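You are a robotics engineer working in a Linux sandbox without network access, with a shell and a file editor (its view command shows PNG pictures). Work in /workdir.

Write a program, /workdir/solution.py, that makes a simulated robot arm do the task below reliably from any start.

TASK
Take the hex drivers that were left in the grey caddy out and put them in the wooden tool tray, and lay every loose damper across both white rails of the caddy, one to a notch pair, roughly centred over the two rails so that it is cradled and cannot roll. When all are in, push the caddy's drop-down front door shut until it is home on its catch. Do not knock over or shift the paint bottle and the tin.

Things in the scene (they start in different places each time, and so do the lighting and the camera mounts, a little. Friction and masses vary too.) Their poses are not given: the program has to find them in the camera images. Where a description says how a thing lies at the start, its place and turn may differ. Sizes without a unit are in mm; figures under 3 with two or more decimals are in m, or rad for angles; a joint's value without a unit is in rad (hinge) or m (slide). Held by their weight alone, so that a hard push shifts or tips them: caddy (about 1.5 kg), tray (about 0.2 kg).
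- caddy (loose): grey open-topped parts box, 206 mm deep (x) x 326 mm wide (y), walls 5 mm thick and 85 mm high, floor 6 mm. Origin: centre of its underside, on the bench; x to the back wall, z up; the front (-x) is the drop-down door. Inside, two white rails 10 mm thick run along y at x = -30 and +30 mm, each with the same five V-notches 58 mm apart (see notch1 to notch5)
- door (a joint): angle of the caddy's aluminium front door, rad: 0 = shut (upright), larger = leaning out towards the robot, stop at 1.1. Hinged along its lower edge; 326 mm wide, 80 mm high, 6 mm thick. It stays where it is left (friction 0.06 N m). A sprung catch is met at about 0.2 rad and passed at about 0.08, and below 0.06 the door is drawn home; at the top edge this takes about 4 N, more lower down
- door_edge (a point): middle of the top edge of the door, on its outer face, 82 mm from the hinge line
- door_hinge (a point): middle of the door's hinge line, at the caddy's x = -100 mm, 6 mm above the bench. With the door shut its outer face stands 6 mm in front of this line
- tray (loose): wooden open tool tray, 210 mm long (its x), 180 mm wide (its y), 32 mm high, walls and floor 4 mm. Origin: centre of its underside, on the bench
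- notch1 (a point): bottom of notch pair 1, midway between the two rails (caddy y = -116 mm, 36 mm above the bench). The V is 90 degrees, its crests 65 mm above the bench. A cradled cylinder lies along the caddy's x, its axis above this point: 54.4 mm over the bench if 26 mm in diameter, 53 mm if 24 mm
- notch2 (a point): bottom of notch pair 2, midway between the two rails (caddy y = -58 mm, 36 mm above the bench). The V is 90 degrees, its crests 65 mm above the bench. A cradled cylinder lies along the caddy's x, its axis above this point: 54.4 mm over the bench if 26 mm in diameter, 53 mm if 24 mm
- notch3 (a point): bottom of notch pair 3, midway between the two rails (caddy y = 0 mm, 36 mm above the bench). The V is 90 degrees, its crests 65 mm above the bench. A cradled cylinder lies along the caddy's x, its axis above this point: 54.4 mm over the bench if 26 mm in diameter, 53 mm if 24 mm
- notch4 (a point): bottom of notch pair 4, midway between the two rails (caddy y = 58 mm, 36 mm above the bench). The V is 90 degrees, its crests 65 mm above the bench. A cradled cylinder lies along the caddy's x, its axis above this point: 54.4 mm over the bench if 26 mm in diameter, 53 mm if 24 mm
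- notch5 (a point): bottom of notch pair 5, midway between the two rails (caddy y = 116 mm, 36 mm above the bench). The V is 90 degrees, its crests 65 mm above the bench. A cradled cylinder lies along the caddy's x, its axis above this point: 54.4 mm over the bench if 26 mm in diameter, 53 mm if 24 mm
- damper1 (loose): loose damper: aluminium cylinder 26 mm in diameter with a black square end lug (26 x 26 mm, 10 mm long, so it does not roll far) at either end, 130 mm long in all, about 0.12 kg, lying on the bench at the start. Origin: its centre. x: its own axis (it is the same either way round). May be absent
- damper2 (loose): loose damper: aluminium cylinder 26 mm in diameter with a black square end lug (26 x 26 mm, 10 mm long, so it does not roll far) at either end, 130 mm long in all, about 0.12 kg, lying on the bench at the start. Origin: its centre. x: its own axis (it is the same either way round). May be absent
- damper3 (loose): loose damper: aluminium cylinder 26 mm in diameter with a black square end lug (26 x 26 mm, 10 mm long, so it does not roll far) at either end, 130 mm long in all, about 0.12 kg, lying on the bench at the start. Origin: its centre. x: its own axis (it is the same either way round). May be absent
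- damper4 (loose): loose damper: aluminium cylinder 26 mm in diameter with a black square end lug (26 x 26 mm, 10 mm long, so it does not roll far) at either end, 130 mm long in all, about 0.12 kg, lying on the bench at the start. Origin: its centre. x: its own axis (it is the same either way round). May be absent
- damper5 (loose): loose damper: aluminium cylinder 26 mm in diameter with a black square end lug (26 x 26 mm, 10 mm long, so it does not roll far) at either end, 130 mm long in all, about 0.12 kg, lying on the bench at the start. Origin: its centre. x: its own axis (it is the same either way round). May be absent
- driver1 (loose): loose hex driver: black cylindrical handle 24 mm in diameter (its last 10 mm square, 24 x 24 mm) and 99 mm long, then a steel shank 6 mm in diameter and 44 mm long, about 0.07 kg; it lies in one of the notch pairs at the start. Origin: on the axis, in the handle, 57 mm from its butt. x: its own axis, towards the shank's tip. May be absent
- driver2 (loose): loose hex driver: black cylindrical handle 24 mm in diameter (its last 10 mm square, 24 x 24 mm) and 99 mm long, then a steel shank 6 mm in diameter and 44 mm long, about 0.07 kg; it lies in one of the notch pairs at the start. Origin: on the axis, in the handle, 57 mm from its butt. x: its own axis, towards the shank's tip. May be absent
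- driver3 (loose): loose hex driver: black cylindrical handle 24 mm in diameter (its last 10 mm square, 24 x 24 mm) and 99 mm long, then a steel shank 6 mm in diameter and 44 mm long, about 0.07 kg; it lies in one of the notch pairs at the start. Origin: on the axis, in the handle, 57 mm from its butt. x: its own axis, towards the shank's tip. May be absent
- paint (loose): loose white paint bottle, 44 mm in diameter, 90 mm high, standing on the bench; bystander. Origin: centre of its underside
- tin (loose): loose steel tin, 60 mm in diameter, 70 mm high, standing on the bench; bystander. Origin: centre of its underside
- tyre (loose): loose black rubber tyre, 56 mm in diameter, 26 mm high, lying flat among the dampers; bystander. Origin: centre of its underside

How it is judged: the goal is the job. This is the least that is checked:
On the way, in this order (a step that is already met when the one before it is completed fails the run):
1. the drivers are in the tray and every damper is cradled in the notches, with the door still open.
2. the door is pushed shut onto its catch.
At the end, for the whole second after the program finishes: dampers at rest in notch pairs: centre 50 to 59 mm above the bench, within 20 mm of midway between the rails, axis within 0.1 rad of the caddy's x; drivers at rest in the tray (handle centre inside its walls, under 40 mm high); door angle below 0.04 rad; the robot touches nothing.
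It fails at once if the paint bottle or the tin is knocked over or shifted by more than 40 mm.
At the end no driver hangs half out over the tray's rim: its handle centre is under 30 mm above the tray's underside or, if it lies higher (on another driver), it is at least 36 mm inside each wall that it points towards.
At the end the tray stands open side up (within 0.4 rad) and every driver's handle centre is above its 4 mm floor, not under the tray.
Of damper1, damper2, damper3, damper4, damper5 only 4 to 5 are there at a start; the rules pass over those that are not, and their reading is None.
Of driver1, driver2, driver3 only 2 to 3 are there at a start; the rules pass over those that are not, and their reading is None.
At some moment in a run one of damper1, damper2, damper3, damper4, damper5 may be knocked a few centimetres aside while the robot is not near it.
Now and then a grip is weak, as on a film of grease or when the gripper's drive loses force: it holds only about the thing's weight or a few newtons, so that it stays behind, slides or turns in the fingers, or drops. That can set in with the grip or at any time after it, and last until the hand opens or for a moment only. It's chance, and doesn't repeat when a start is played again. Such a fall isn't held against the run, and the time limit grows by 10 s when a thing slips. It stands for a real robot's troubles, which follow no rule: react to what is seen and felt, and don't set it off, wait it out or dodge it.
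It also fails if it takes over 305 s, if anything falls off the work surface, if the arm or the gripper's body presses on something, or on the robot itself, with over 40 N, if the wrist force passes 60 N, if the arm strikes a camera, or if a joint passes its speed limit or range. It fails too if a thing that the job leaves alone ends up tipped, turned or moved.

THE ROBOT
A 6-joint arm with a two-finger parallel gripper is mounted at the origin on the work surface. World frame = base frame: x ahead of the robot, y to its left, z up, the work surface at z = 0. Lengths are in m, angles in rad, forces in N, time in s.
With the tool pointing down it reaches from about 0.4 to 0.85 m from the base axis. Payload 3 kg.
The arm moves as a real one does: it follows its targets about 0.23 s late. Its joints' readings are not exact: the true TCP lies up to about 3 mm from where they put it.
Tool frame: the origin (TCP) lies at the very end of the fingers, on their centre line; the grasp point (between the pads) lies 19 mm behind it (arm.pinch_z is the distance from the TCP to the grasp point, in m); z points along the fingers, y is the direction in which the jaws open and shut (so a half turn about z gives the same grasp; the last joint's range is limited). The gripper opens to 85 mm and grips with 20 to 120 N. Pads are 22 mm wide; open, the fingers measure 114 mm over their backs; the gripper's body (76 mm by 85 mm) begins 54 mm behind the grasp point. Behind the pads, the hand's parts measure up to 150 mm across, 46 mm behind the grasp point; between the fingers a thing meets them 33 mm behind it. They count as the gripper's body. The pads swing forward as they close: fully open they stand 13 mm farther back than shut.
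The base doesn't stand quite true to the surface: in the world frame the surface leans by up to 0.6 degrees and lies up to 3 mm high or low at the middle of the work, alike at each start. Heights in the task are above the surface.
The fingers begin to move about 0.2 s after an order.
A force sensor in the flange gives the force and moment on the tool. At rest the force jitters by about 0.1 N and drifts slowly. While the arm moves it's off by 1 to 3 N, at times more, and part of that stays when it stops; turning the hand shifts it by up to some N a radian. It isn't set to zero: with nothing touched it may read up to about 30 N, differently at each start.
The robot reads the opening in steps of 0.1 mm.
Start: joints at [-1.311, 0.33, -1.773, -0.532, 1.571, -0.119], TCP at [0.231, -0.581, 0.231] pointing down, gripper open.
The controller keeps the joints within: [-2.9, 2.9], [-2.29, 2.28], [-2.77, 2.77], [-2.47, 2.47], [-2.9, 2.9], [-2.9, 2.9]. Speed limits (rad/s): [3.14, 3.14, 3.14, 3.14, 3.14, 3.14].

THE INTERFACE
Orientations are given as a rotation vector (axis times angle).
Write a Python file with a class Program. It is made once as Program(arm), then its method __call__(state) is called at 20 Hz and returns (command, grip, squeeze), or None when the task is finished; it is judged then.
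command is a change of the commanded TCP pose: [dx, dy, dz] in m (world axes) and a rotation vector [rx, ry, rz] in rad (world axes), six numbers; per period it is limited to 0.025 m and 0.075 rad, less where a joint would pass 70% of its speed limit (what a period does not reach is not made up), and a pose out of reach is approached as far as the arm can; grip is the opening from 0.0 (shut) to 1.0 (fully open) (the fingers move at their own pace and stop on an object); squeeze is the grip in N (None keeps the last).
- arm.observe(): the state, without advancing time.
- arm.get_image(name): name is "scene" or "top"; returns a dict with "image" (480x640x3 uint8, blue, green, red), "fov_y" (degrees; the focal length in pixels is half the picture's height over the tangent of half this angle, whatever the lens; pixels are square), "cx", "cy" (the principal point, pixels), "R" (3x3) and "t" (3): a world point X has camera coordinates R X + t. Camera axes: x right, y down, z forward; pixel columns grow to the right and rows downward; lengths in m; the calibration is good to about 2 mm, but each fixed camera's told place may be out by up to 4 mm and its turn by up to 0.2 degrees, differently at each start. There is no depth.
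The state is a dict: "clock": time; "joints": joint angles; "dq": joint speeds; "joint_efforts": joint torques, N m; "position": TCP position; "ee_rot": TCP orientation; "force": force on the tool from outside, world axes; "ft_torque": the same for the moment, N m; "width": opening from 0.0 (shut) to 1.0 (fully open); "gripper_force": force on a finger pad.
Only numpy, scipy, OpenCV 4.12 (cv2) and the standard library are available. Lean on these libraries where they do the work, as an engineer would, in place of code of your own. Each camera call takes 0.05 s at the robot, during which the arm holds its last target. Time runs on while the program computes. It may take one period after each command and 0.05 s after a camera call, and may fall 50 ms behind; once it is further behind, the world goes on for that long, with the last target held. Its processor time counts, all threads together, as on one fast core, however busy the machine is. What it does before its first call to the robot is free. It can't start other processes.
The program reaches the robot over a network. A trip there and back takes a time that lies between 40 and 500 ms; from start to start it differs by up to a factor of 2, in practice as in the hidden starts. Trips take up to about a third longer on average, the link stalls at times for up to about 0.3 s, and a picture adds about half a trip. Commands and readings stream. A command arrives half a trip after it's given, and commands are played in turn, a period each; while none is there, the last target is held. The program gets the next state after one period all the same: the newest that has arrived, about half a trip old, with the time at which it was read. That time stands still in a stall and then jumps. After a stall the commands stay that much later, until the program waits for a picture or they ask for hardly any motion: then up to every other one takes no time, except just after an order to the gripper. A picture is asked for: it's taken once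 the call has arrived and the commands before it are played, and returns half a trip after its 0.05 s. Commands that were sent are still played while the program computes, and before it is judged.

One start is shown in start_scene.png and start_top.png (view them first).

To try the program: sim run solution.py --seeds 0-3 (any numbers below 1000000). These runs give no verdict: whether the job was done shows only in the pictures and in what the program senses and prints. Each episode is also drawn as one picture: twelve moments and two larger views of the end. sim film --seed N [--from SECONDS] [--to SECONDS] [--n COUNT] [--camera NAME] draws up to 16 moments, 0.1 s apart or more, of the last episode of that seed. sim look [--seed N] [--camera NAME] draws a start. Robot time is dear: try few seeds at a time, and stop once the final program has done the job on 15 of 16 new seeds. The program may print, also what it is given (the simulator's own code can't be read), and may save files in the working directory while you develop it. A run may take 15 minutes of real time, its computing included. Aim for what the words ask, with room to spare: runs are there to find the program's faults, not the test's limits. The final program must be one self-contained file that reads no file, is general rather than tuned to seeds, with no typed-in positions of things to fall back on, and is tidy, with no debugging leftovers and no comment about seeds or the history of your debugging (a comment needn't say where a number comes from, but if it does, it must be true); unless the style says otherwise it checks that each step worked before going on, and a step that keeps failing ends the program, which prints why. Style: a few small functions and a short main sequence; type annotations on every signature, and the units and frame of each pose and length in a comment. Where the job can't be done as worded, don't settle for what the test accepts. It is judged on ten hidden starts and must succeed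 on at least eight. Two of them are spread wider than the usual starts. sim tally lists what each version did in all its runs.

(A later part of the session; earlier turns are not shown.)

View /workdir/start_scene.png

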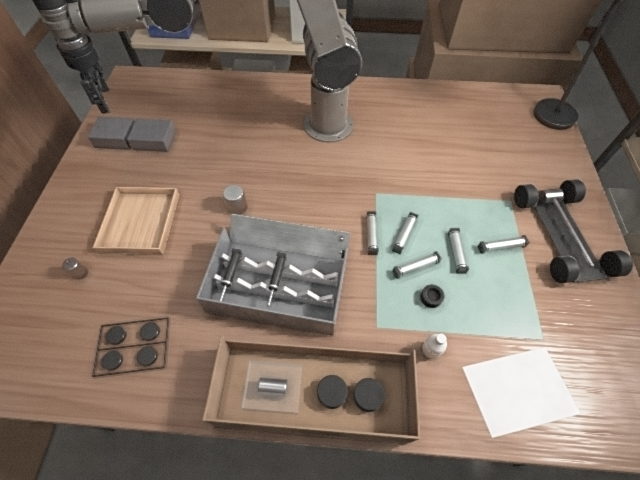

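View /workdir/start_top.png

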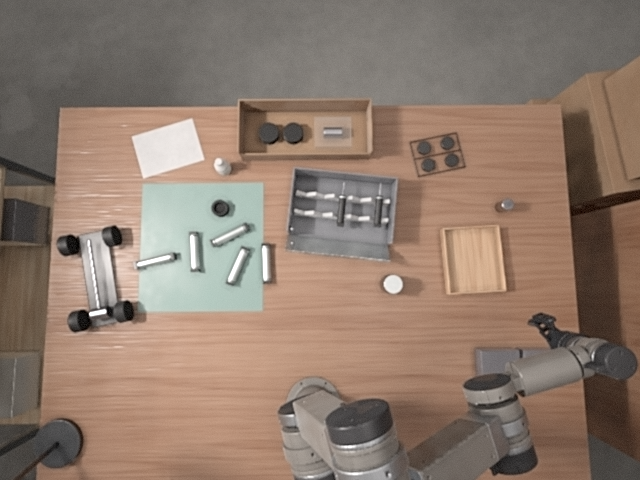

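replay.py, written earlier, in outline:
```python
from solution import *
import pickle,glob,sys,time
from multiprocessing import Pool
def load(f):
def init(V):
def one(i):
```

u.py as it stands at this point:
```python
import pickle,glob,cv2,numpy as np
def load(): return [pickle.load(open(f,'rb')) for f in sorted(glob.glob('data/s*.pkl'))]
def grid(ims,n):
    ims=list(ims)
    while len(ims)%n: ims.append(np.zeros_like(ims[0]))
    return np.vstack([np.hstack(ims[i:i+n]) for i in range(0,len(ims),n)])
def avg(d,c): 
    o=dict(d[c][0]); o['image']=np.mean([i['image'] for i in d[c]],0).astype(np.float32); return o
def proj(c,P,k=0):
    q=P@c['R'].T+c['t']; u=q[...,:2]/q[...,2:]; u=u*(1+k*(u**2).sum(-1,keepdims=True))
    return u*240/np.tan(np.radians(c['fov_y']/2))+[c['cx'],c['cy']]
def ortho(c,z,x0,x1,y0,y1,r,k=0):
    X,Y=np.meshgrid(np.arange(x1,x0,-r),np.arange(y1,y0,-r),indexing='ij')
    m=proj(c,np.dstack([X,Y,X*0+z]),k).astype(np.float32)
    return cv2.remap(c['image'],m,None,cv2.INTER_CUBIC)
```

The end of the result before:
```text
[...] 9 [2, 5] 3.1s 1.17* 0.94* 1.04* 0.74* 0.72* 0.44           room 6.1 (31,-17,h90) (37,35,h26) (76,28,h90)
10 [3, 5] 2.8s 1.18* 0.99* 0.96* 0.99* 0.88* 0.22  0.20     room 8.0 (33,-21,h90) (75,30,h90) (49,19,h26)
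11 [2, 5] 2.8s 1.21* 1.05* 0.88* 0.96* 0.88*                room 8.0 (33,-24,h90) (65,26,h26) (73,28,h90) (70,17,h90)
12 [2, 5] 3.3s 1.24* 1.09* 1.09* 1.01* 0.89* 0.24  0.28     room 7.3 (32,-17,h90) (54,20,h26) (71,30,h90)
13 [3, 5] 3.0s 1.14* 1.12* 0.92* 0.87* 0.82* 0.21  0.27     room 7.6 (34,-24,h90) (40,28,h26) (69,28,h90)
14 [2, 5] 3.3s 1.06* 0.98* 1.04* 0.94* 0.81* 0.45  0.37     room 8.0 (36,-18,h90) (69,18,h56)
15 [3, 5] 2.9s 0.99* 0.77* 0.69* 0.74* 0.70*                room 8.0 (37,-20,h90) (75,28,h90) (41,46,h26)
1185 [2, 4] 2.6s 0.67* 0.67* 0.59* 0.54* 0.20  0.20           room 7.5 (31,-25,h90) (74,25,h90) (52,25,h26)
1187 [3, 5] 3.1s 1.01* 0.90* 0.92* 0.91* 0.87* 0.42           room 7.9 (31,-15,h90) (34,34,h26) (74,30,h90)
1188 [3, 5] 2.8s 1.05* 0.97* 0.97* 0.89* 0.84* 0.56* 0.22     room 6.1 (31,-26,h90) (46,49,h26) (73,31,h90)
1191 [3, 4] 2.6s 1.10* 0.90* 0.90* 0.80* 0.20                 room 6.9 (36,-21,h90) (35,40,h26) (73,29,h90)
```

```bash
cd /workdir; cat > t15.py <<'E'
from replay import *
import u
def get(i):
    if i<100: d=pickle.load(open('data/cal.pkl','rb'))[i]; return d['look'],d['start'],d['shift']
    d=pickle.load(open(f'data/look_{i}_03.pkl','rb'));e=pickle.load(open(f'data/look_{i}_00.pkl','rb'));return d['shots'],e['shots'],d.get('shifts',np.array([[-1.1,-.3],[.8,.3]]))
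def f(i):
    a,b,sh=get(i);V=[View(*x) for x in zip(a,sh)];V0=[View(*x) for x in zip(b,sh)];S=Scene(V,V0);o=[]
    free=lambda p:clearance(p*[1,1,0],[S.fixed[0],prism(S.caddy,CADDY_HALF,.085)])>.008
    for r in best_rods(search_rods(V,DAMPER,free),7,.3):
        if not any(np.linalg.norm(r.pose[:2]-q.pose[:2])<.01 for q in S.rods): print(i,r.pose,round(r.score,2),[damper_score(v,r.pose[None]) for v in V],is_loose_damper(V[0],r))
    for v,s in zip(V,a):
        g=grid(.86-np.arange(330)*.0018,.66-np.arange(330)*.0018,[.04]).reshape(330,330,3);im=s[0]['image'].astype('f4')
        im=np.ascontiguousarray(np.stack([v.read(im[...,k],g) for k in range(3)],-1))
        for x,y,_,_,_,h,r in S.fixed[1:]: cv2.circle(im,(int((.66-y)/.0018),int((.86-x)/.0018)),int(r/.0018),(255,0,255) if h>.06 else (0,255,255) if h<.03 else (255,0,0))
        o.append(im)
    return o
if __name__=='__main__':
  with Pool(4) as p: o=sum(p.map(f,[int(a) for a in sys.argv[1:]]),[])
  cv2.imwrite('pics/a.png',u.grid(o,6).astype('uint8'))
E
OMP_NUM_THREADS=1 python3 t15.py 3 9 14 1188 1187 11 6 7 5
```

View /workdir/pics/a.png

```text
1188 [0.37 0.64 0.01 0.16 0.  ] 0.56 [array([0.56]), array([0.55])] True
1188 [0.39 0.53 0.01 2.69 0.  ] 0.32 [array([0.12]), array([0.52])] False
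11 [0.46 0.06 0.04 1.64 0.18] 0.33 [array([0.21]), array([0.61])] False
14 [0.53 0.69 0.01 1.84 0.  ] 0.38 [array([0.53]), array([0.11])] False
14 [0.44 0.66 0.01 3.25 0.  ] 0.35 [array([0.4]), array([0.23])] False
9 [0.44 0.65 0.01 3.28 0.  ] 0.4 [array([0.49]), array([0.23])] False
9 [ 0.5  -0.13  0.03  1.62 -0.01] 0.35 [array([0.5]), array([0.2])] False
6 [0.3  0.47 0.01 1.6  0.  ] 0.39 [array([0.3]), array([0.44])] False
6 [0.38 0.64 0.01 0.14 0.  ] 0.3 [array([0.29]), array([0.31])] False
3 [0.79 0.4  0.01 1.87 0.  ] 0.32 [array([0.21]), array([0.39])] False
1187 [0.37 0.64 0.01 0.18 0.  ] 0.41 [array([0.43]), array([0.39])] False
5 [0.38 0.64 0.01 0.21 0.  ] 0.6 [array([0.5]), array([0.7])] False
```

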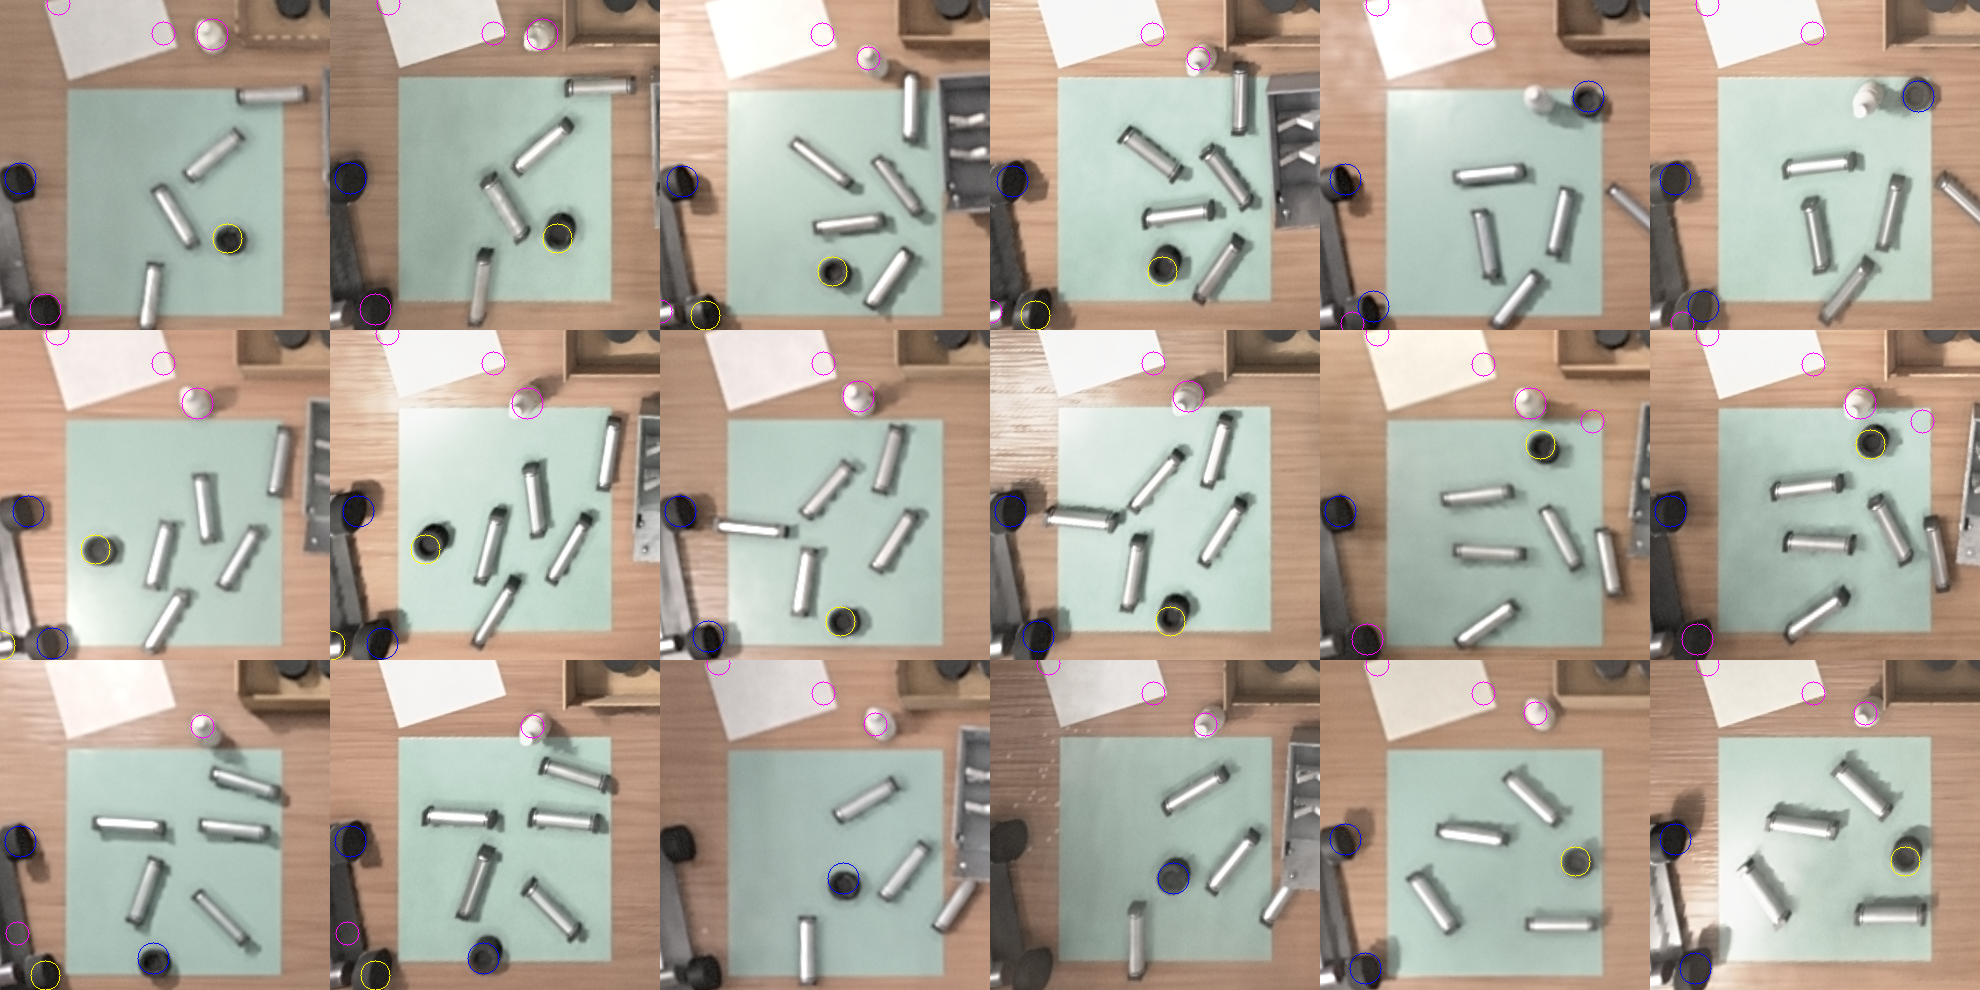

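```bash
cd /workdir; cat > t16.py <<'E'
from t15 import *
def f(i):
    a,b,sh=get(i);V=[View(*x) for x in zip(a,sh)];V0=[View(*x) for x in zip(b,sh)];S=Scene(V,V0);o=f"{i:4d} "
    free=lambda p:clearance(p*[1,1,0],[S.fixed[0],prism(S.caddy,CADDY_HALF,.085)])>.008
    top=V[0];T=[];F=[]
    for r in best_rods(search_rods(V,DAMPER,free),7,.3):
        if r.pose[2]>.02: continue
        p=rod_patch(top,r.pose[None],np.linspace(-100,100,21),[-45,-35,-25,25,35,45],0)[0];L=top.read(top.light,p)
        c=(((L<np.log(100))|((L<np.log(170))&(top.read(top.colour,p)<.3)))&~top.hidden(p)).mean()
        (T if any(np.linalg.norm(r.pose[:2]-q.pose[:2])<.01 for q in S.rods) else F).append(c)
    o+=f"true {max(T):.2f} false {np.array(F)}".ljust(32)
    cell=.003;dist=np.hypot(*np.mgrid[-15:16,-15:16])*cell;P=plan_points(.04,cell);disc,ring=dist<.02,abs(dist-.031)<.005;k=ring/ring.sum()-disc/disc.sum()
    ok=(clearance(P*[1,1,0],[S.fixed[0],*S.caddy_parts(),*map(rod_prism,S.rods)])>.018)&(P[...,1]>0.08)&(P[...,1]<.56)&(P[...,0]>.28)&(P[...,0]<.82)
    for w in (0,.6):
        M=np.min([cv2.filter2D(v.read(v.colour-w*v.light,P),-1,k) for v in V+V0],0)*ok;o+=' | '
        for _ in range(3):
            j=np.unravel_index(M.argmax(),M.shape);o+=f"({P[j][0]*100:.0f},{P[j][1]*100:.0f}){M[j]:.2f} ";M[np.linalg.norm(P-P[j],axis=2)<.046]=0
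    return o
with Pool(4) as p: print(*p.map(f,list(range(16))+[1185,1187,1188,1191]),sep='\n')
E
OMP_NUM_THREADS=1 python3 t16.py
```

```text
   0 true 0.02 false []               | (71,21)0.28 (80,37)0.24 (76,53)0.22  | (71,21)0.41 (80,37)0.32 (76,53)0.31 
   1 true 0.02 false []               | (72,17)0.46 (53,14)0.34 (80,37)0.25  | (72,17)0.73 (80,37)0.31 (75,53)0.27 
   2 true 0.16 false []               | (73,22)0.35 (80,37)0.28 (65,17)0.25  | (73,22)0.57 (80,37)0.36 (76,54)0.27 
   3 true 0.03 false [0.]             | (80,29)0.44 (44,25)0.25 (80,37)0.23  | (79,29)0.65 (80,37)0.31 (76,53)0.25 
   4 true 0.01 false []               | (75,24)0.35 (69,17)0.21 (80,37)0.21  | (75,24)0.55 (80,37)0.29 (32,53)0.25 
   5 true 0.00 false [0.42]           | (76,27)0.46 (80,37)0.21 (70,17)0.19  | (76,27)0.61 (80,37)0.28 (76,53)0.25 
   6 true 0.04 false [0.09 0.57]      | (74,30)0.40 (32,38)0.32 (80,37)0.19  | (74,30)0.52 (80,37)0.27 (32,53)0.24 
   7 true 0.04 false []               | (74,27)0.37 (80,37)0.24 (46,33)0.22  | (74,27)0.50 (80,37)0.31 (76,53)0.25 
   8 true 0.05 false []               | (73,28)0.29 (66,20)0.25 (80,37)0.24  | (73,28)0.43 (80,37)0.34 (76,53)0.26 
   9 true 0.03 false [0.51]           | (76,28)0.41 (80,37)0.23 (37,34)0.19  | (76,29)0.51 (80,37)0.29 (33,53)0.26 
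  10 true 0.05 false []               | (75,30)0.36 (80,37)0.20 (49,17)0.19  | (75,30)0.49 (80,37)0.26 (76,53)0.21 
  11 true 0.06 false []               | (73,29)0.37 (80,37)0.24 (70,17)0.23  | (73,29)0.49 (80,37)0.32 (70,17)0.26 
  12 true 0.08 false [0.]             | (72,31)0.35 (55,19)0.26 (80,37)0.24  | (73,31)0.43 (80,37)0.29 (75,53)0.25 
  13 true 0.03 false []               | (69,29)0.25 (40,27)0.25 (80,37)0.20  | (69,29)0.33 (80,37)0.28 (68,16)0.22 
  14 true 0.02 false [0.42 0.55]      | (80,37)0.26 (67,17)0.20 (75,53)0.19  | (80,37)0.34 (75,53)0.25 (68,28)0.24 
  15 true 0.02 false []               | (75,28)0.41 (41,45)0.24 (80,37)0.23  | (75,28)0.50 (80,37)0.30 (32,53)0.25 
1185 true 0.02 false []               | (74,26)0.33 (52,25)0.18 (80,36)0.17  | (74,26)0.41 (80,36)0.24 (77,53)0.22 
1187 true 0.06 false [0.28]           | (73,31)0.29 (80,37)0.23 (34,33)0.19  | (73,31)0.35 (80,37)0.31 (52,17)0.21 
1188 true 0.02 false [0.29 0.06]      | (73,32)0.25 (80,37)0.24 (32,16)0.18  | (80,37)0.30 (73,32)0.30 (46,53)0.25 
1191 true 0.04 false []               | (73,30)0.26 (80,37)0.23 (32,17)0.18  | (73,30)0.40 (80,37)0.31 (75,53)0.24
```

```bash
cd /workdir && wc -l solution.py && sed -n 1,520p solution.py
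```

```bash
cd /workdir && sed -n 521,1100p solution.py
```

```bash
cd /workdir && cat ed.py hooks.py summ.py t14.py t15.py t16.py; ls; sim tally
```

```text
1132 solution.py
"""Clear the hex drivers out of the caddy, cradle the dampers in it and shut its door.

Lengths are in m, angles in rad, forces in N and times in s. Positions are in the bench
frame unless a comment says otherwise: world x and y, and z measured from the bench top.
"""
from __future__ import annotations

from dataclasses import dataclass, replace
from typing import Any, Callable, Generator, Iterator

import cv2
import numpy as np
from scipy import interpolate, ndimage
from scipy.spatial.transform import Rotation

Array = np.ndarray
Region = Callable[[Array], Array]  # says of each bench-frame point whether it is inside
Steps = Generator[Array, None, Any]  # yields one arm command a period
PERIOD = 0.05
UP = np.array([0.0, 0.0, 1.0])

# World z of the bench top = BENCH_Z + BENCH_SLOPE . (x, y, z), from touching it with this arm.
BENCH_Z, BENCH_SLOPE = -0.0065, np.array([0.0065, 0.0045, 0.0])

# Caddy frame (m): origin under its centre, x to the back wall.
NOTCH_Y = 0.058 * np.arange(-2, 3)
RAIL_X, CREST_Z, CRADLE_Z = 0.030, 0.065, 0.0544
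CADDY_HALF, CADDY_Z, CADDY_FLOOR = np.array([0.103, 0.163]), 0.085, 0.006
HINGE_X, HINGE_Z, DOOR_LENGTH, DOOR_PROUD = -0.100, 0.006, 0.082, 0.006

# Half length, half width and height (m). The carton's are measured in the pictures.
TRAY_SIZE = np.array([0.105, 0.090, 0.032])
CARTON_SIZE = np.array([0.090, 0.210, 0.095])
TRAY_WALL = 0.004  # thickness of its walls and floor (m)

# Region searched in the pictures (m): all that the arm can reach ahead of it.
SEARCH_X, SEARCH_Y = (0.20, 1.00), (-0.70, 0.66)

# Upright bystanders: radius, height to keep clear of, height at which it shows best (m), black or not.
ROUND_THINGS = [(0.030, 0.090, 0.060, False),  # tin, which may be taken for the taller bottle
                (0.022, 0.090, 0.040, False),  # paint bottle
                (0.028, 0.026, 0.015, True),  # tyre
                (0.030, 0.056, 0.035, True)]  # wheels of the model car

# The hand. Its outline runs (out from a pad's face, back from the fingertip) in m.
STROKE, SQUEEZE = 0.085, 20.0  # m, N; a light squeeze lets a rod give way if it meets something
FINGER_OUTLINE = [(0.0, 0.0), (0.012, 0.0), (0.0145, 0.010), (0.0145, 0.038), (0.0325, 0.045)]
KNUCKLE = (0.069, 0.088)  # out from the centre line, back from the fingertip

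# Motion. The arm is stiff (about 30 N/mm), so the hand is kept off things by planning.
TRAVEL_Z = 0.125  # TCP height that clears everything on the bench (m)
LOOKOUT = np.array([0.38, -0.02, 0.14])  # TCP position that leaves both cameras a clear view (m)
SHOW_HAND = np.array([0.36, 0.0, 0.165])  # TCP position with bare wood behind it for both cameras (m)
LOOKOUT_OPENING = 0.0425  # m
ARRIVED = 0.0016  # distance from a target that counts as there (m)
ROOM = 0.008  # clearance that counts as ample (m)
FEELING_SPEED = 0.0035  # slow enough to stop on a hard contact within the force limit (m/s)
TRIES = 6  # attempts in a row without progress before giving up


class Failure(Exception):
    """The job cannot be carried on; the message says why."""


# ---------------------------------------------------------------------------- geometry

def unit(v: Array) -> Array:
    return v / np.linalg.norm(v, axis=-1, keepdims=True)


def grid(*values: Any) -> Array:
    """All combinations of the values, one to a row."""
    return np.stack(np.meshgrid(*values, indexing="ij"), -1).reshape(-1, len(values))


def to_world(points: Array) -> Array:
    """Bench frame to world frame (m)."""
    return points + UP * (points @ BENCH_SLOPE + BENCH_Z)[..., None]


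def to_bench(points: Array) -> Array:
    """World frame to bench frame (m)."""
    return points - UP * (points @ BENCH_SLOPE + BENCH_Z)[..., None]


def from_local(pose: Array, points: Any) -> Array:
    """Points (m) in the frame of a thing standing at pose (x, y, yaw) to the bench frame."""
    x, y, z = np.moveaxis(np.asarray(points, float), -1, 0)
    c, s = np.cos(pose[..., 2]), np.sin(pose[..., 2])
    parts = pose[..., 0] + c * x - s * y, pose[..., 1] + s * x + c * y, z
    return np.stack(np.broadcast_arrays(*parts), -1)


def to_local(pose: Array, points: Array) -> Array:
    """The inverse of from_local."""
    x, y = points[..., 0] - pose[..., 0], points[..., 1] - pose[..., 1]
    c, s = np.cos(pose[..., 2]), np.sin(pose[..., 2])
    return np.stack(np.broadcast_arrays(c * x + s * y, c * y - s * x, points[..., 2]), -1)


def rod_axes(poses: Array) -> Array:
    """Unit axes of rods at poses (x, y, z, yaw, climb angle)."""
    yaw, rise = poses[..., 3], poses[..., 4]
    return np.stack([np.cos(yaw) * np.cos(rise), np.sin(yaw) * np.cos(rise), np.sin(rise)], -1)


def door_edge(angle: Any) -> Array:
    """Middle of the outer top edge of the door at this angle (m, caddy frame)."""
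    c, s = np.cos(angle), np.sin(angle)
    return np.stack([HINGE_X - DOOR_LENGTH * s - DOOR_PROUD * c, 0 * c,
                     HINGE_Z + DOOR_LENGTH * c - DOOR_PROUD * s], -1)


def climb(score: Callable[[Array], Array], start: Array, step: Any) -> tuple[Array, float]:
    """Pattern search for a maximum of a score that rates many parameter rows at once."""
    moves = grid(*[[0, -1, 1] if s else [0] for s in step])
    moves = moves[np.abs(moves).sum(1) <= 2] * step
    best, scale = start, 1.0
    for _ in range(40):
        values = score(best + scale * moves)
        k = values.argmax()
        best = best + scale * moves[k]
        scale /= 1 if k else 2
        if scale < 0.1:
            break
    return best, float(values[k])


# ------------------------------------------------------------------------------ vision

class View:
    """One camera's picture as feature layers that can be read at bench-frame points."""

    def __init__(self, shots: list[dict[str, Any]], shift: Array) -> None:
        """Average the shots; shift (pixels) corrects the told calibration."""
        told = shots[0]
        self.R, self.t = told["R"], told["t"]
        self.focal = len(told["image"]) / 2 / np.tan(np.radians(told["fov_y"]) / 2)
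        self.centre = np.array([told["cx"], told["cy"]]) + shift
        self.eye = to_bench(-self.R.T @ self.t)
        image = np.mean([shot["image"] for shot in shots], axis=0, dtype=np.float32)
        b, g, r = cv2.split(cv2.GaussianBlur(image, (0, 0), 0.6))
        level = (b + g + r) / 3 + 15
        self.light = np.log(level)
        self.red = r - b
        self.tint = np.maximum((r - b) / 0.4, (g - r) / 0.2)  # strong on wood and on the mat
        self.colour = np.clip(self.tint / level, 0, 1)  # 0 for grey things, near 1 for wood
        self.hidden: Region = lambda points: np.zeros(points.shape[:-1], bool)

    def pixels(self, points: Array) -> Array:
        q = to_world(points) @ self.R.T + self.t
        return q[..., :2] / q[..., 2:] * self.focal + self.centre

    def read(self, layer: Array, points: Array) -> Array:
        uv = self.pixels(points)
        return ndimage.map_coordinates(layer, [uv[..., 1], uv[..., 0]], order=1, mode="nearest")

    def mark_hidden(self, caddy: Array) -> None:
        """Note which of the bench the caddy at (x, y, yaw, door angle) hides from this camera."""
        (x, y), edge = CADDY_HALF, door_edge(caddy[3])
        door = np.r_[grid([edge[0]], [-y, y], [edge[2]]), grid([HINGE_X], [-y, y], [0])]
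        mask = np.zeros(self.light.shape, np.float32)
        for corners in (grid([-x, x], [-y, y], [0, CADDY_Z]), door):
            outline = self.pixels(from_local(caddy, corners)).round().astype(np.int32)
            cv2.fillConvexPoly(mask, cv2.convexHull(outline), 1.0)
        self.hidden = lambda p: (self.read(mask, p) > 0.1) & (p[..., 2] < 0.045) & ~within(caddy, CADDY_HALF, p)


def plan_points(z: float, cell: float) -> Array:
    """The search region at height z as a map of points, rows along x, cell (m) apart."""
    xs, ys = np.arange(*SEARCH_X, cell), np.arange(*SEARCH_Y, cell)
    return grid(xs, ys, [z]).reshape(len(xs), len(ys), 3)


def rectangle(half: Array, z: float, count: int = 16) -> Array:
    """Points (m, own frame) along the +x, +y, -x and -y sides of a rectangle, less its corners."""
    t, one = np.linspace(-0.88, 0.88, count), np.ones(count)
    sides = np.array([[one, t, one], [t, one, one], [-one, t, one], [t, -one, one]])
    return sides.transpose(0, 2, 1) * [half[0], half[1], z]


def caddy_score(views: list[View], poses: Array, gap: float) -> Array:
    """How well poses (x, y, yaw, door angle) fit the grey outline, read gap (m) to either side."""
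    frames, total = poses[:, None, None], 0.0
    outward = np.array([[1, 0, 0], [0, 1, 0], [-1, 0, 0], [0, -1, 0]])[:, None]
    for view in views:
        outline = np.tile(rectangle(CADDY_HALF, CADDY_Z), (len(poses), 1, 1, 1))
        eye = to_local(frames, view.eye)
        facing = ((eye - outline) * outward).sum(-1) > 0
        outline[facing, 2] = 0  # seen from outside, a wall or the door meets the wood at its foot
        overhang = np.arctan2(HINGE_X - DOOR_PROUD - eye[:, 0, 0, 0], eye[:, 0, 0, 2])
        outline[:, 2, :, ::2] = door_edge(np.maximum(poses[:, 3], overhang))[:, None, ::2]
        outer, inner = (view.read(view.tint, from_local(frames, outline + s * gap * outward))
                        for s in (1, -1))
        sides = np.sqrt(np.maximum(outer - inner, 0) + 10).mean(2)
        sides[:, 0] *= ~facing[:, 0, 0]  # from outside the back wall mirrors the wood
        total = total + sides.sum(1)
    return total


def rail_score(views: list[View], poses: Array) -> Array:
    """How much brighter the rails' zigzag tops are than the floor beside them, as seen from above."""
    top = views[0]
    points = grid([-RAIL_X, RAIL_X], np.linspace(-0.14, 0.14, 41), [0.0])
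    points[:, 2] = CREST_Z - 0.029 + np.abs(points[:, 1:2] - NOTCH_Y).min(1)
    on, before, behind = (top.read(top.light, from_local(poses[:, None], points + [dx, 0, 0]))
                          for dx in (0, -0.009, 0.009))
    return (on - (before + behind) / 2).mean(1)


def find_caddy(views: list[View], guess: Array | None) -> Array:
    """The caddy's (x, y, yaw, door angle), searched for everywhere if there is no guess."""
    if guess is None:
        top = views[0]
        poses = grid(np.arange(0.4, 0.9, 0.02), np.arange(-0.5, 0.5, 0.02), np.arange(-0.7, 0.8, 0.14))
        inner, outer = (top.read(top.colour, from_local(poses[:, None, None], rectangle(CADDY_HALF + d, 0.06, 6)))
                        for d in (-0.025, 0.025))
        guess = np.append(poses[(outer - 2 * inner).mean((1, 2)).argmax()], 0.7)
        guess, _ = climb(lambda p: caddy_score(views, p, 0.014), guess, [0.008, 0.008, 0.04, 0.1])
    trials = np.c_[np.tile(guess[:3], (24, 1)), np.linspace(0, 1.1, 24)]
    guess = trials[caddy_score(views, trials, 0.004).argmax()]
    pose, _ = climb(lambda p: caddy_score(views, p, 0.004) + 10 * rail_score(views, p), guess,
                    [0.002, 0.002, 0.01, 0.04])
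    if rail_score(views, pose[None])[0] < 0.1:
        raise Failure("the caddy cannot be made out in the pictures")
    return pose


def rim_score(views: list[View], poses: Array, size: Array) -> Array:
    """How clearly all four sides of a wood-coloured open box's bright rim show at poses (x, y, yaw)."""
    rims = [from_local(poses[:, None, None], rectangle(size + d, size[2]))
            for d in (-0.002, -0.008, 0.004)]
    sides = 0.0
    for view in views:
        on, inner, outer = (view.read(view.light, rim) for rim in rims)
        ridge = both((on - inner).mean(2), (on - outer).mean(2), 0.3)
        sides = sides + ridge * view.read(view.colour, rims[1]).mean(2)
    return np.exp(np.log(sides.clip(0) + 0.03).mean(1))


def fit_box(views: list[View], size: Array, guess: Array) -> tuple[Array, float]:
    """Pose (x, y, yaw) and rim score of the open box of this size near the guess."""
    return climb(lambda p: rim_score(views, p, size), guess, [0.003, 0.003, 0.02])


def find_box(views: list[View], size: Array, allowed: Region) -> tuple[Array, float]:
    """Pose (x, y, yaw) and rim score of the best open box of this size centred at an allowed point."""
    cell = 0.004
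    points = plan_points(size[2], cell)
    ridge = np.mean([ndimage.white_tophat(v.read(v.light, points), 5).clip(0, 0.15)
                     * v.read(v.colour, points) for v in views], axis=0)
    half, free, starts = int(np.hypot(*size[:2]) / cell) + 1, allowed(points), []
    for yaw in np.arange(-np.pi / 2, np.pi / 2, 0.04):
        marks = from_local(np.array([0, 0, yaw]), rectangle(size - 0.002, 0, 60)) / cell + half
        kernel = np.zeros((2 * half + 1,) * 2, np.float32)
        kernel[tuple(marks[..., :2].round().astype(int).T)] = 1
        match = cv2.filter2D(ridge, -1, kernel, borderType=cv2.BORDER_CONSTANT) * free
        starts.append([*points.reshape(-1, 3)[match.argmax(), :2], yaw])
    starts = np.array(starts)
    likely = starts[np.argsort(-rim_score(views, starts, size))[:8]]
    best, _ = max((fit_box(views, size, start) for start in likely), key=lambda fit: fit[1])
    nearby = best + grid(*[np.arange(-8, 9) * cell] * 2, [0])  # in case it sat on a wall's foot
    return fit_box(views, size, nearby[rim_score(views, nearby, size).argmax()])


def rod_patch(view: View, poses: Array, along: Any, across: Any, radius: float) -> Array:
    """Points on the visible skin of rods, or beside them; along and across are in mm."""
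    centre, axis = poses[:, :3], rod_axes(poses)
    along, across = np.asarray(along)[:, None] / 1000, np.asarray(across)[:, None] / 1000
    side = unit(np.cross(axis, view.eye - centre))
    bulge = np.sqrt(np.maximum(radius**2 - across**2, 0))
    ring = side[:, None] * across + np.cross(side, axis)[:, None] * bulge
    return (centre[:, None] + axis[:, None] * along)[:, :, None] + ring[:, None]


def both(a: Array, b: Array, cap: float) -> Array:
    """Blend of two cues that must each be present, levelling off at cap."""
    return cap * np.tanh((np.minimum(a, b) + (a + b) / 2) / 2 / cap)


def damper_score(view: View, poses: Array) -> Array:
    """Rates poses for a grey body, even along its length, with dim flanks and two dark lugs.

    A stretch that lies behind the caddy or under its door is left out.
    """
    skin = rod_patch(view, poses, np.linspace(-45, 45, 7), [-19, -13.5, -7, 0, 7, 13.5, 19], 0.013)
    ends = rod_patch(view, poses, [-61, 61], [-8, 0, 8], 0.013)
    shown = 1.001 - view.hidden(skin[:, :, 3])
    weight = (shown / shown.sum(1, keepdims=True))[..., None]
    body, lugs = view.read(view.light, skin[:, :, 1:6]), view.read(view.light, ends).mean(2)
    lugs = np.where(view.hidden(ends[:, :, 1]), lugs[:, ::-1], lugs)
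    across, colour = (weight * body).sum(1), (weight * view.read(view.colour, skin[:, :, ::3])).sum(1)
    core = across[:, 1:4].mean(1)
    unevenness = np.sqrt((weight * (body - across[:, None]) ** 2).sum(1))[:, 1:4].mean(1)
    score = (both(core - lugs[:, 0], core - lugs[:, 1], 0.7)
             + 1.5 * both(core - across[:, 0], core - across[:, 4], 0.4)
             + both(colour[:, 0] - colour[:, 1], colour[:, 2] - colour[:, 1], 0.4)
             - 3 * unevenness - 0.5 * colour[:, 1])
    return 0.2 + (score - 0.2) * np.clip(1.4 * shown.mean(1), 0, 1)


def driver_score(view: View, poses: Array) -> Array:
    """Rates poses for an even, black-edged handle with a bright collar and a thin shank towards +x."""
    skin = rod_patch(view, poses, np.linspace(-58, 12, 7), [-17, -9, 0, 9, 17], 0.012)
    body = view.read(view.light, skin)
    ends = view.read(view.light, rod_patch(view, poses, [-78, -66, 16, 25], [-6, 0, 6], 0.012)).mean(2)
    shank = rod_patch(view, poses, [42, 52, 62], [-7, 0, 7], 0.003)
    ridge, grey = (np.diff(view.read(layer, shank).mean(1)) * [1, -1] for layer in (view.light, -view.tint / 60))
    across = body.mean(1)
    return (both(across[:, 0] - across[:, 1], across[:, 4] - across[:, 3], 0.6)
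            + both(ends[:, 0] - ends[:, 1], ends[:, 3] - ends[:, 2], 0.4)
            + np.maximum(both(*ridge.T, 0.3), both(*-ridge.T, 0.3)) + both(*grey.T, 0.3)
            - 2 * body[..., 1:4].std(1).mean(1) - np.maximum(across[:, [1, 3]].mean(1) - np.log(120), 0))


@dataclass(frozen=True)
class Kind:
    """A kind of rod. Lengths (m) run along its axis from the middle of its overall length."""
    name: str
    most: int  # how many there can be
    radius: float
    half_length: float
    balance: float  # where to grip it
    leeway: float  # how far from there it may be gripped
    dark_spot: float  # a place that always looks dark
    score: Callable[[View, Array], Array]


DAMPER = Kind("damper", 5, 0.013, 0.065, 0.0, 0.044, -0.060, damper_score)
DRIVER = Kind("driver", 3, 0.012, 0.0715, -0.017, 0.026, -0.064, driver_score)


@dataclass(eq=False)
class Rod:
    """A damper or a driver; pose is (x, y, z, yaw, climb angle) of its middle."""
    kind: Kind
    pose: Array
    score: float = 0.0

    def at(self, along: Any) -> Array:
        """Points on the axis, along (m) from the middle."""
        return self.pose[:3] + np.multiply.outer(along, rod_axes(self.pose))

    def spine(self) -> Array:
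        """Points on the axis from end to end."""
        return self.at(np.linspace(-1, 1, 15) * self.kind.half_length)


def rod_score(views: list[View], kind: Kind, poses: Array) -> Array:
    """The mean score in the views, less for poses that slope or sink into the bench.

    No view counts for much more than the first, so a glint in one alone is no rod.
    """
    scores = np.array([kind.score(view, poses) for view in views])
    slope = np.abs(poses[:, 4])
    sunk = np.maximum(kind.radius - 0.002 - poses[:, 2] + 0.04 * slope, 0)
    return np.minimum(scores, scores[0] + 0.4).mean(0) - 0.4 * slope - 50 * sunk


def slide_rod(views: list[View], kind: Kind, guess: Array) -> Rod:
    """The best-fitting rod near the guessed pose, at the same height and slope."""
    return Rod(kind, *climb(lambda p: rod_score(views, kind, p), guess, [0.002, 0.002, 0, 0.03, 0]))


def fit_rod(views: list[View], kind: Kind, guess: Array) -> Rod:
    """The best-fitting rod along the top camera's line of sight through the guessed pose."""
    heights, rises = grid(np.arange(kind.radius, 0.105, 0.004), np.arange(-3, 4) * 0.17).T
    sight = guess[:3] - views[0].eye
    trials = np.tile(guess, (len(heights), 1))
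    trials[:, :3] += np.outer((heights - guess[2]) / sight[2], sight)
    trials[:, 4] = rises
    start = trials[rod_score(views, kind, trials).argmax()]
    rod = Rod(kind, *climb(lambda p: rod_score(views, kind, p), start, [0.002, 0.002, 0.003, 0.03, 0.05]))
    if rod.pose[2] < 0.027 and abs(rod.pose[4]) < 0.1:  # lying flat: surer than the stereo height
        flat = slide_rod(views, kind, np.r_[rod.pose[:2], kind.radius, rod.pose[3], 0])
        rod = Rod(kind, flat.pose, max(flat.score, rod.score))
    return rod


def notch_rods(views: list[View], kind: Kind, caddy: Array) -> list[Rod]:
    """For each notch pair, the best-fitting rod cradled in it."""
    rods = []
    for y in NOTCH_Y:
        x, turn = grid(np.arange(-0.034, 0.035, 0.002), [0, np.pi]).T
        z = CREST_Z - 0.029 + kind.radius * np.sqrt(2)
        poses = np.c_[from_local(caddy, np.c_[x, 0 * x + y, 0 * x + z]), caddy[2] + turn, 0 * x]
        rod = slide_rod(views, kind, poses[rod_score(views, kind, poses).argmax()])
        rods.append(replace(rod, score=rod.score + 0.06))  # likelier than a pose in mid-air beside it
    return rods


def search_rods(views: list[View], kind: Kind, allowed: Region) -> list[Rod]:
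    """Rods tried in every direction from each dark spot of the top view, at allowed points."""
    top, points = views[0], plan_points(0.03, 0.003)
    light = top.read(top.light, points)
    sample = light == ndimage.minimum_filter(light, 3)
    sample[::2, ::2] = True
    spots = points[sample & (ndimage.black_tophat(light, 13) > 0.15)]
    spots = spots[allowed(spots)]
    index, yaw = grid(np.arange(len(spots)), np.arange(0, 2 * np.pi, 0.1)).T
    poses = np.c_[spots[index.astype(int)], yaw, 0 * yaw]
    poses[:, :3] -= kind.dark_spot * rod_axes(poses)
    poses = poses[allowed(poses[:, :3])]
    values, rods = kind.score(top, poses), []
    while len(rods) < 24 and len(poses) and values.max() > -0.1:
        guess = poses[values.argmax()]
        rods.append(fit_rod(views, kind, slide_rod([top], kind, guess).pose))
        alike = within(guess[[0, 1, 3]], np.array([0.03, 0.012]), poses) & (np.cos(poses[:, 3] - guess[3]) > 0.9)
        poses, values = poses[~alike], values[~alike]
    return [rod for rod in rods if allowed(rod.spine()).mean() > 0.6]


def is_loose_damper(top: View, rod: Rod) -> bool:
    """Whether a find is a damper on the bench, not a glint on the mat's edge or the dark model car."""
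    patch = rod_patch(top, rod.pose[None], np.linspace(-45, 45, 9), [-22, 0, 22], 0)[0]
    pale = top.read(top.light, patch) > np.log(165)
    bare = (pale | (top.read(top.colour, patch) > 0.35) | top.hidden(patch))[:, ::2]
    clear = (rod.score + damper_score(top, rod.pose[None])[0]) / 2 > 0.48
    return bool(clear and rod.pose[2] < 0.02 and (bare.mean() > 0.7 or pale[:, 1].mean() > 0.7))


def best_rods(rods: list[Rod], count: int, least_score: float) -> list[Rod]:
    """At most count of the best-scoring rods, no two of them in the same place."""
    chosen: list[Rod] = []
    for rod in sorted(rods, key=lambda r: -r.score):
        gaps = [np.linalg.norm(rod.spine()[:, None] - other.spine(), axis=2).min(1) for other in chosen]
        if rod.score > least_score and all(np.mean(gap < 0.018) < 0.25 for gap in gaps):
            chosen.append(rod)
    return chosen[:count]


def within(pose: Array, half: Array, points: Array) -> Array:
    """Which points lie over the rectangle of these half sizes (m) at pose (x, y, yaw)."""
    return (np.abs(to_local(pose, points)[..., :2]) < half[:2]).all(-1)


def find_round_things(views: list[View], allowed: Region) -> list[Array]:
    """Prisms for the upright bystanders, each a disc that stands out from a ring around it."""
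    cell, maps = 0.003, []
    distance = np.hypot(*np.mgrid[-15:16, -15:16]) * cell
    for radius, _, z, black in ROUND_THINGS:
        points = plan_points(z, cell)
        disc, ring = distance < radius - 0.002, np.abs(distance - radius - 0.009) < 0.005
        kernel = ring / ring.sum() - disc / disc.sum()
        contrast = [cv2.filter2D(v.read(0.6 * v.light if black else v.colour, points), -1, kernel) for v in views]
        maps.append(np.min(contrast, axis=0) * allowed(points))
    maps, things = np.array(maps), []
    while maps.max() > 0.2:
        shape, row, col = np.unravel_index(maps.argmax(), maps.shape)
        radius, height = ROUND_THINGS[shape][:2]
        things.append(prism(np.r_[points[row, col, :2], 0], (0, 0), height, radius))
        maps[:, np.linalg.norm(points - points[row, col], axis=2) < 0.046] = 0
    return things


def changed_since(before: View, now: View) -> Region:
    """Where the top view has changed, give or take a few pixels."""
    light = now.light - before.light
    change = np.abs(light - np.median(light)) + 0.5 * np.abs(now.colour - before.colour)
    mask = cv2.dilate(cv2.morphologyEx((change > 0.15).astype(np.uint8), cv2.MORPH_OPEN, np.ones((2, 2))),
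                      np.ones((7, 7)))
    return lambda points: now.read(mask, points) > 0


def retreat(opening: Any) -> Array:
    """How far (m) the fingertips stand behind the TCP at this opening (m)."""
    return 0.0572 - np.sqrt(0.0575**2 - (opening / 2 - 0.0055) ** 2)


def finger_shift(view: View, empty: View, position: Array, turn: Rotation, opening: float) -> tuple[Array, float]:
    """Pixel offset of the fingers from where the calibration puts them, and the match (0 to 1).

    The fingers hide the wood's redness; empty is the same view without the hand.
    """
    zoom, half = 4, 24
    corner = view.pixels(position).round() - half
    model, tips = np.zeros((2 * half * zoom,) * 2, np.uint8), []
    for side in (-1, 1):
        finger = grid([-0.011, 0.011], side * (opening / 2 + np.array([0, 0.012])),
                      -retreat(opening) - np.array([0.005, 0.06]))
        outline = view.pixels(position + turn.apply(finger)) - corner
        cv2.fillConvexPoly(model, cv2.convexHull((outline * zoom * 16).astype(np.int32)), 255, shift=4)
        tips.append(outline[::2].mean(0))
    model = ndimage.gaussian_filter(model / 255, 2 * zoom)
    uv = grid(np.arange(2 * half), np.arange(2 * half))
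    uv = uv[np.linalg.norm(uv[:, None] - np.array(tips), axis=2).min(1) < 10]
    col, row = (uv + corner).astype(int).T
    wood, lost = empty.red[row, col], empty.red[row, col] - view.red[row, col]

    def match(shifts: Array) -> Array:
        at = (uv - shifts[:, None]) * zoom
        hidden = wood * ndimage.map_coordinates(model, [at[..., 1], at[..., 0]], order=1)
        return unit(hidden - hidden.mean(1, keepdims=True)) @ unit(lost - lost.mean())

    trials = grid(np.arange(-5.0, 6), np.arange(-5.0, 6))
    return climb(match, trials[match(trials).argmax()], [0.5, 0.5])


# ------------------------------------------------------------------------------- scene

def prism(pose: Array, half: Any, top: float, rounding: float = 0.0) -> Array:
    """An upright obstacle: pose (x, y, yaw), half sizes, height and added radius (m)."""
    return np.r_[pose[:3], half[:2], top, rounding]


def part(pose: Array, centre: Any, half: Any, top: float) -> Array:
    """A prism at centre (x, y in m) in the frame of the thing at pose."""
    return prism(np.r_[from_local(pose, [*centre, 0])[:2], pose[2]], half, top)


def walls(pose: Array, half: Array, top: float, thickness: float) -> list[Array]:
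    """The +x, +y, -y and -x walls of an open box."""
    (x, y), t = half[:2], thickness / 2
    return [part(pose, (x - t, 0), (t, y), top), part(pose, (0, y - t), (x, t), top),
            part(pose, (0, t - y), (x, t), top), part(pose, (t - x, 0), (t, y), top)]


def rod_prism(rod: Rod) -> Array:
    top = rod.spine()[:, 2].max() + rod.kind.radius
    return prism(rod.pose[[0, 1, 3]], (rod.kind.half_length, rod.kind.radius), top)
```

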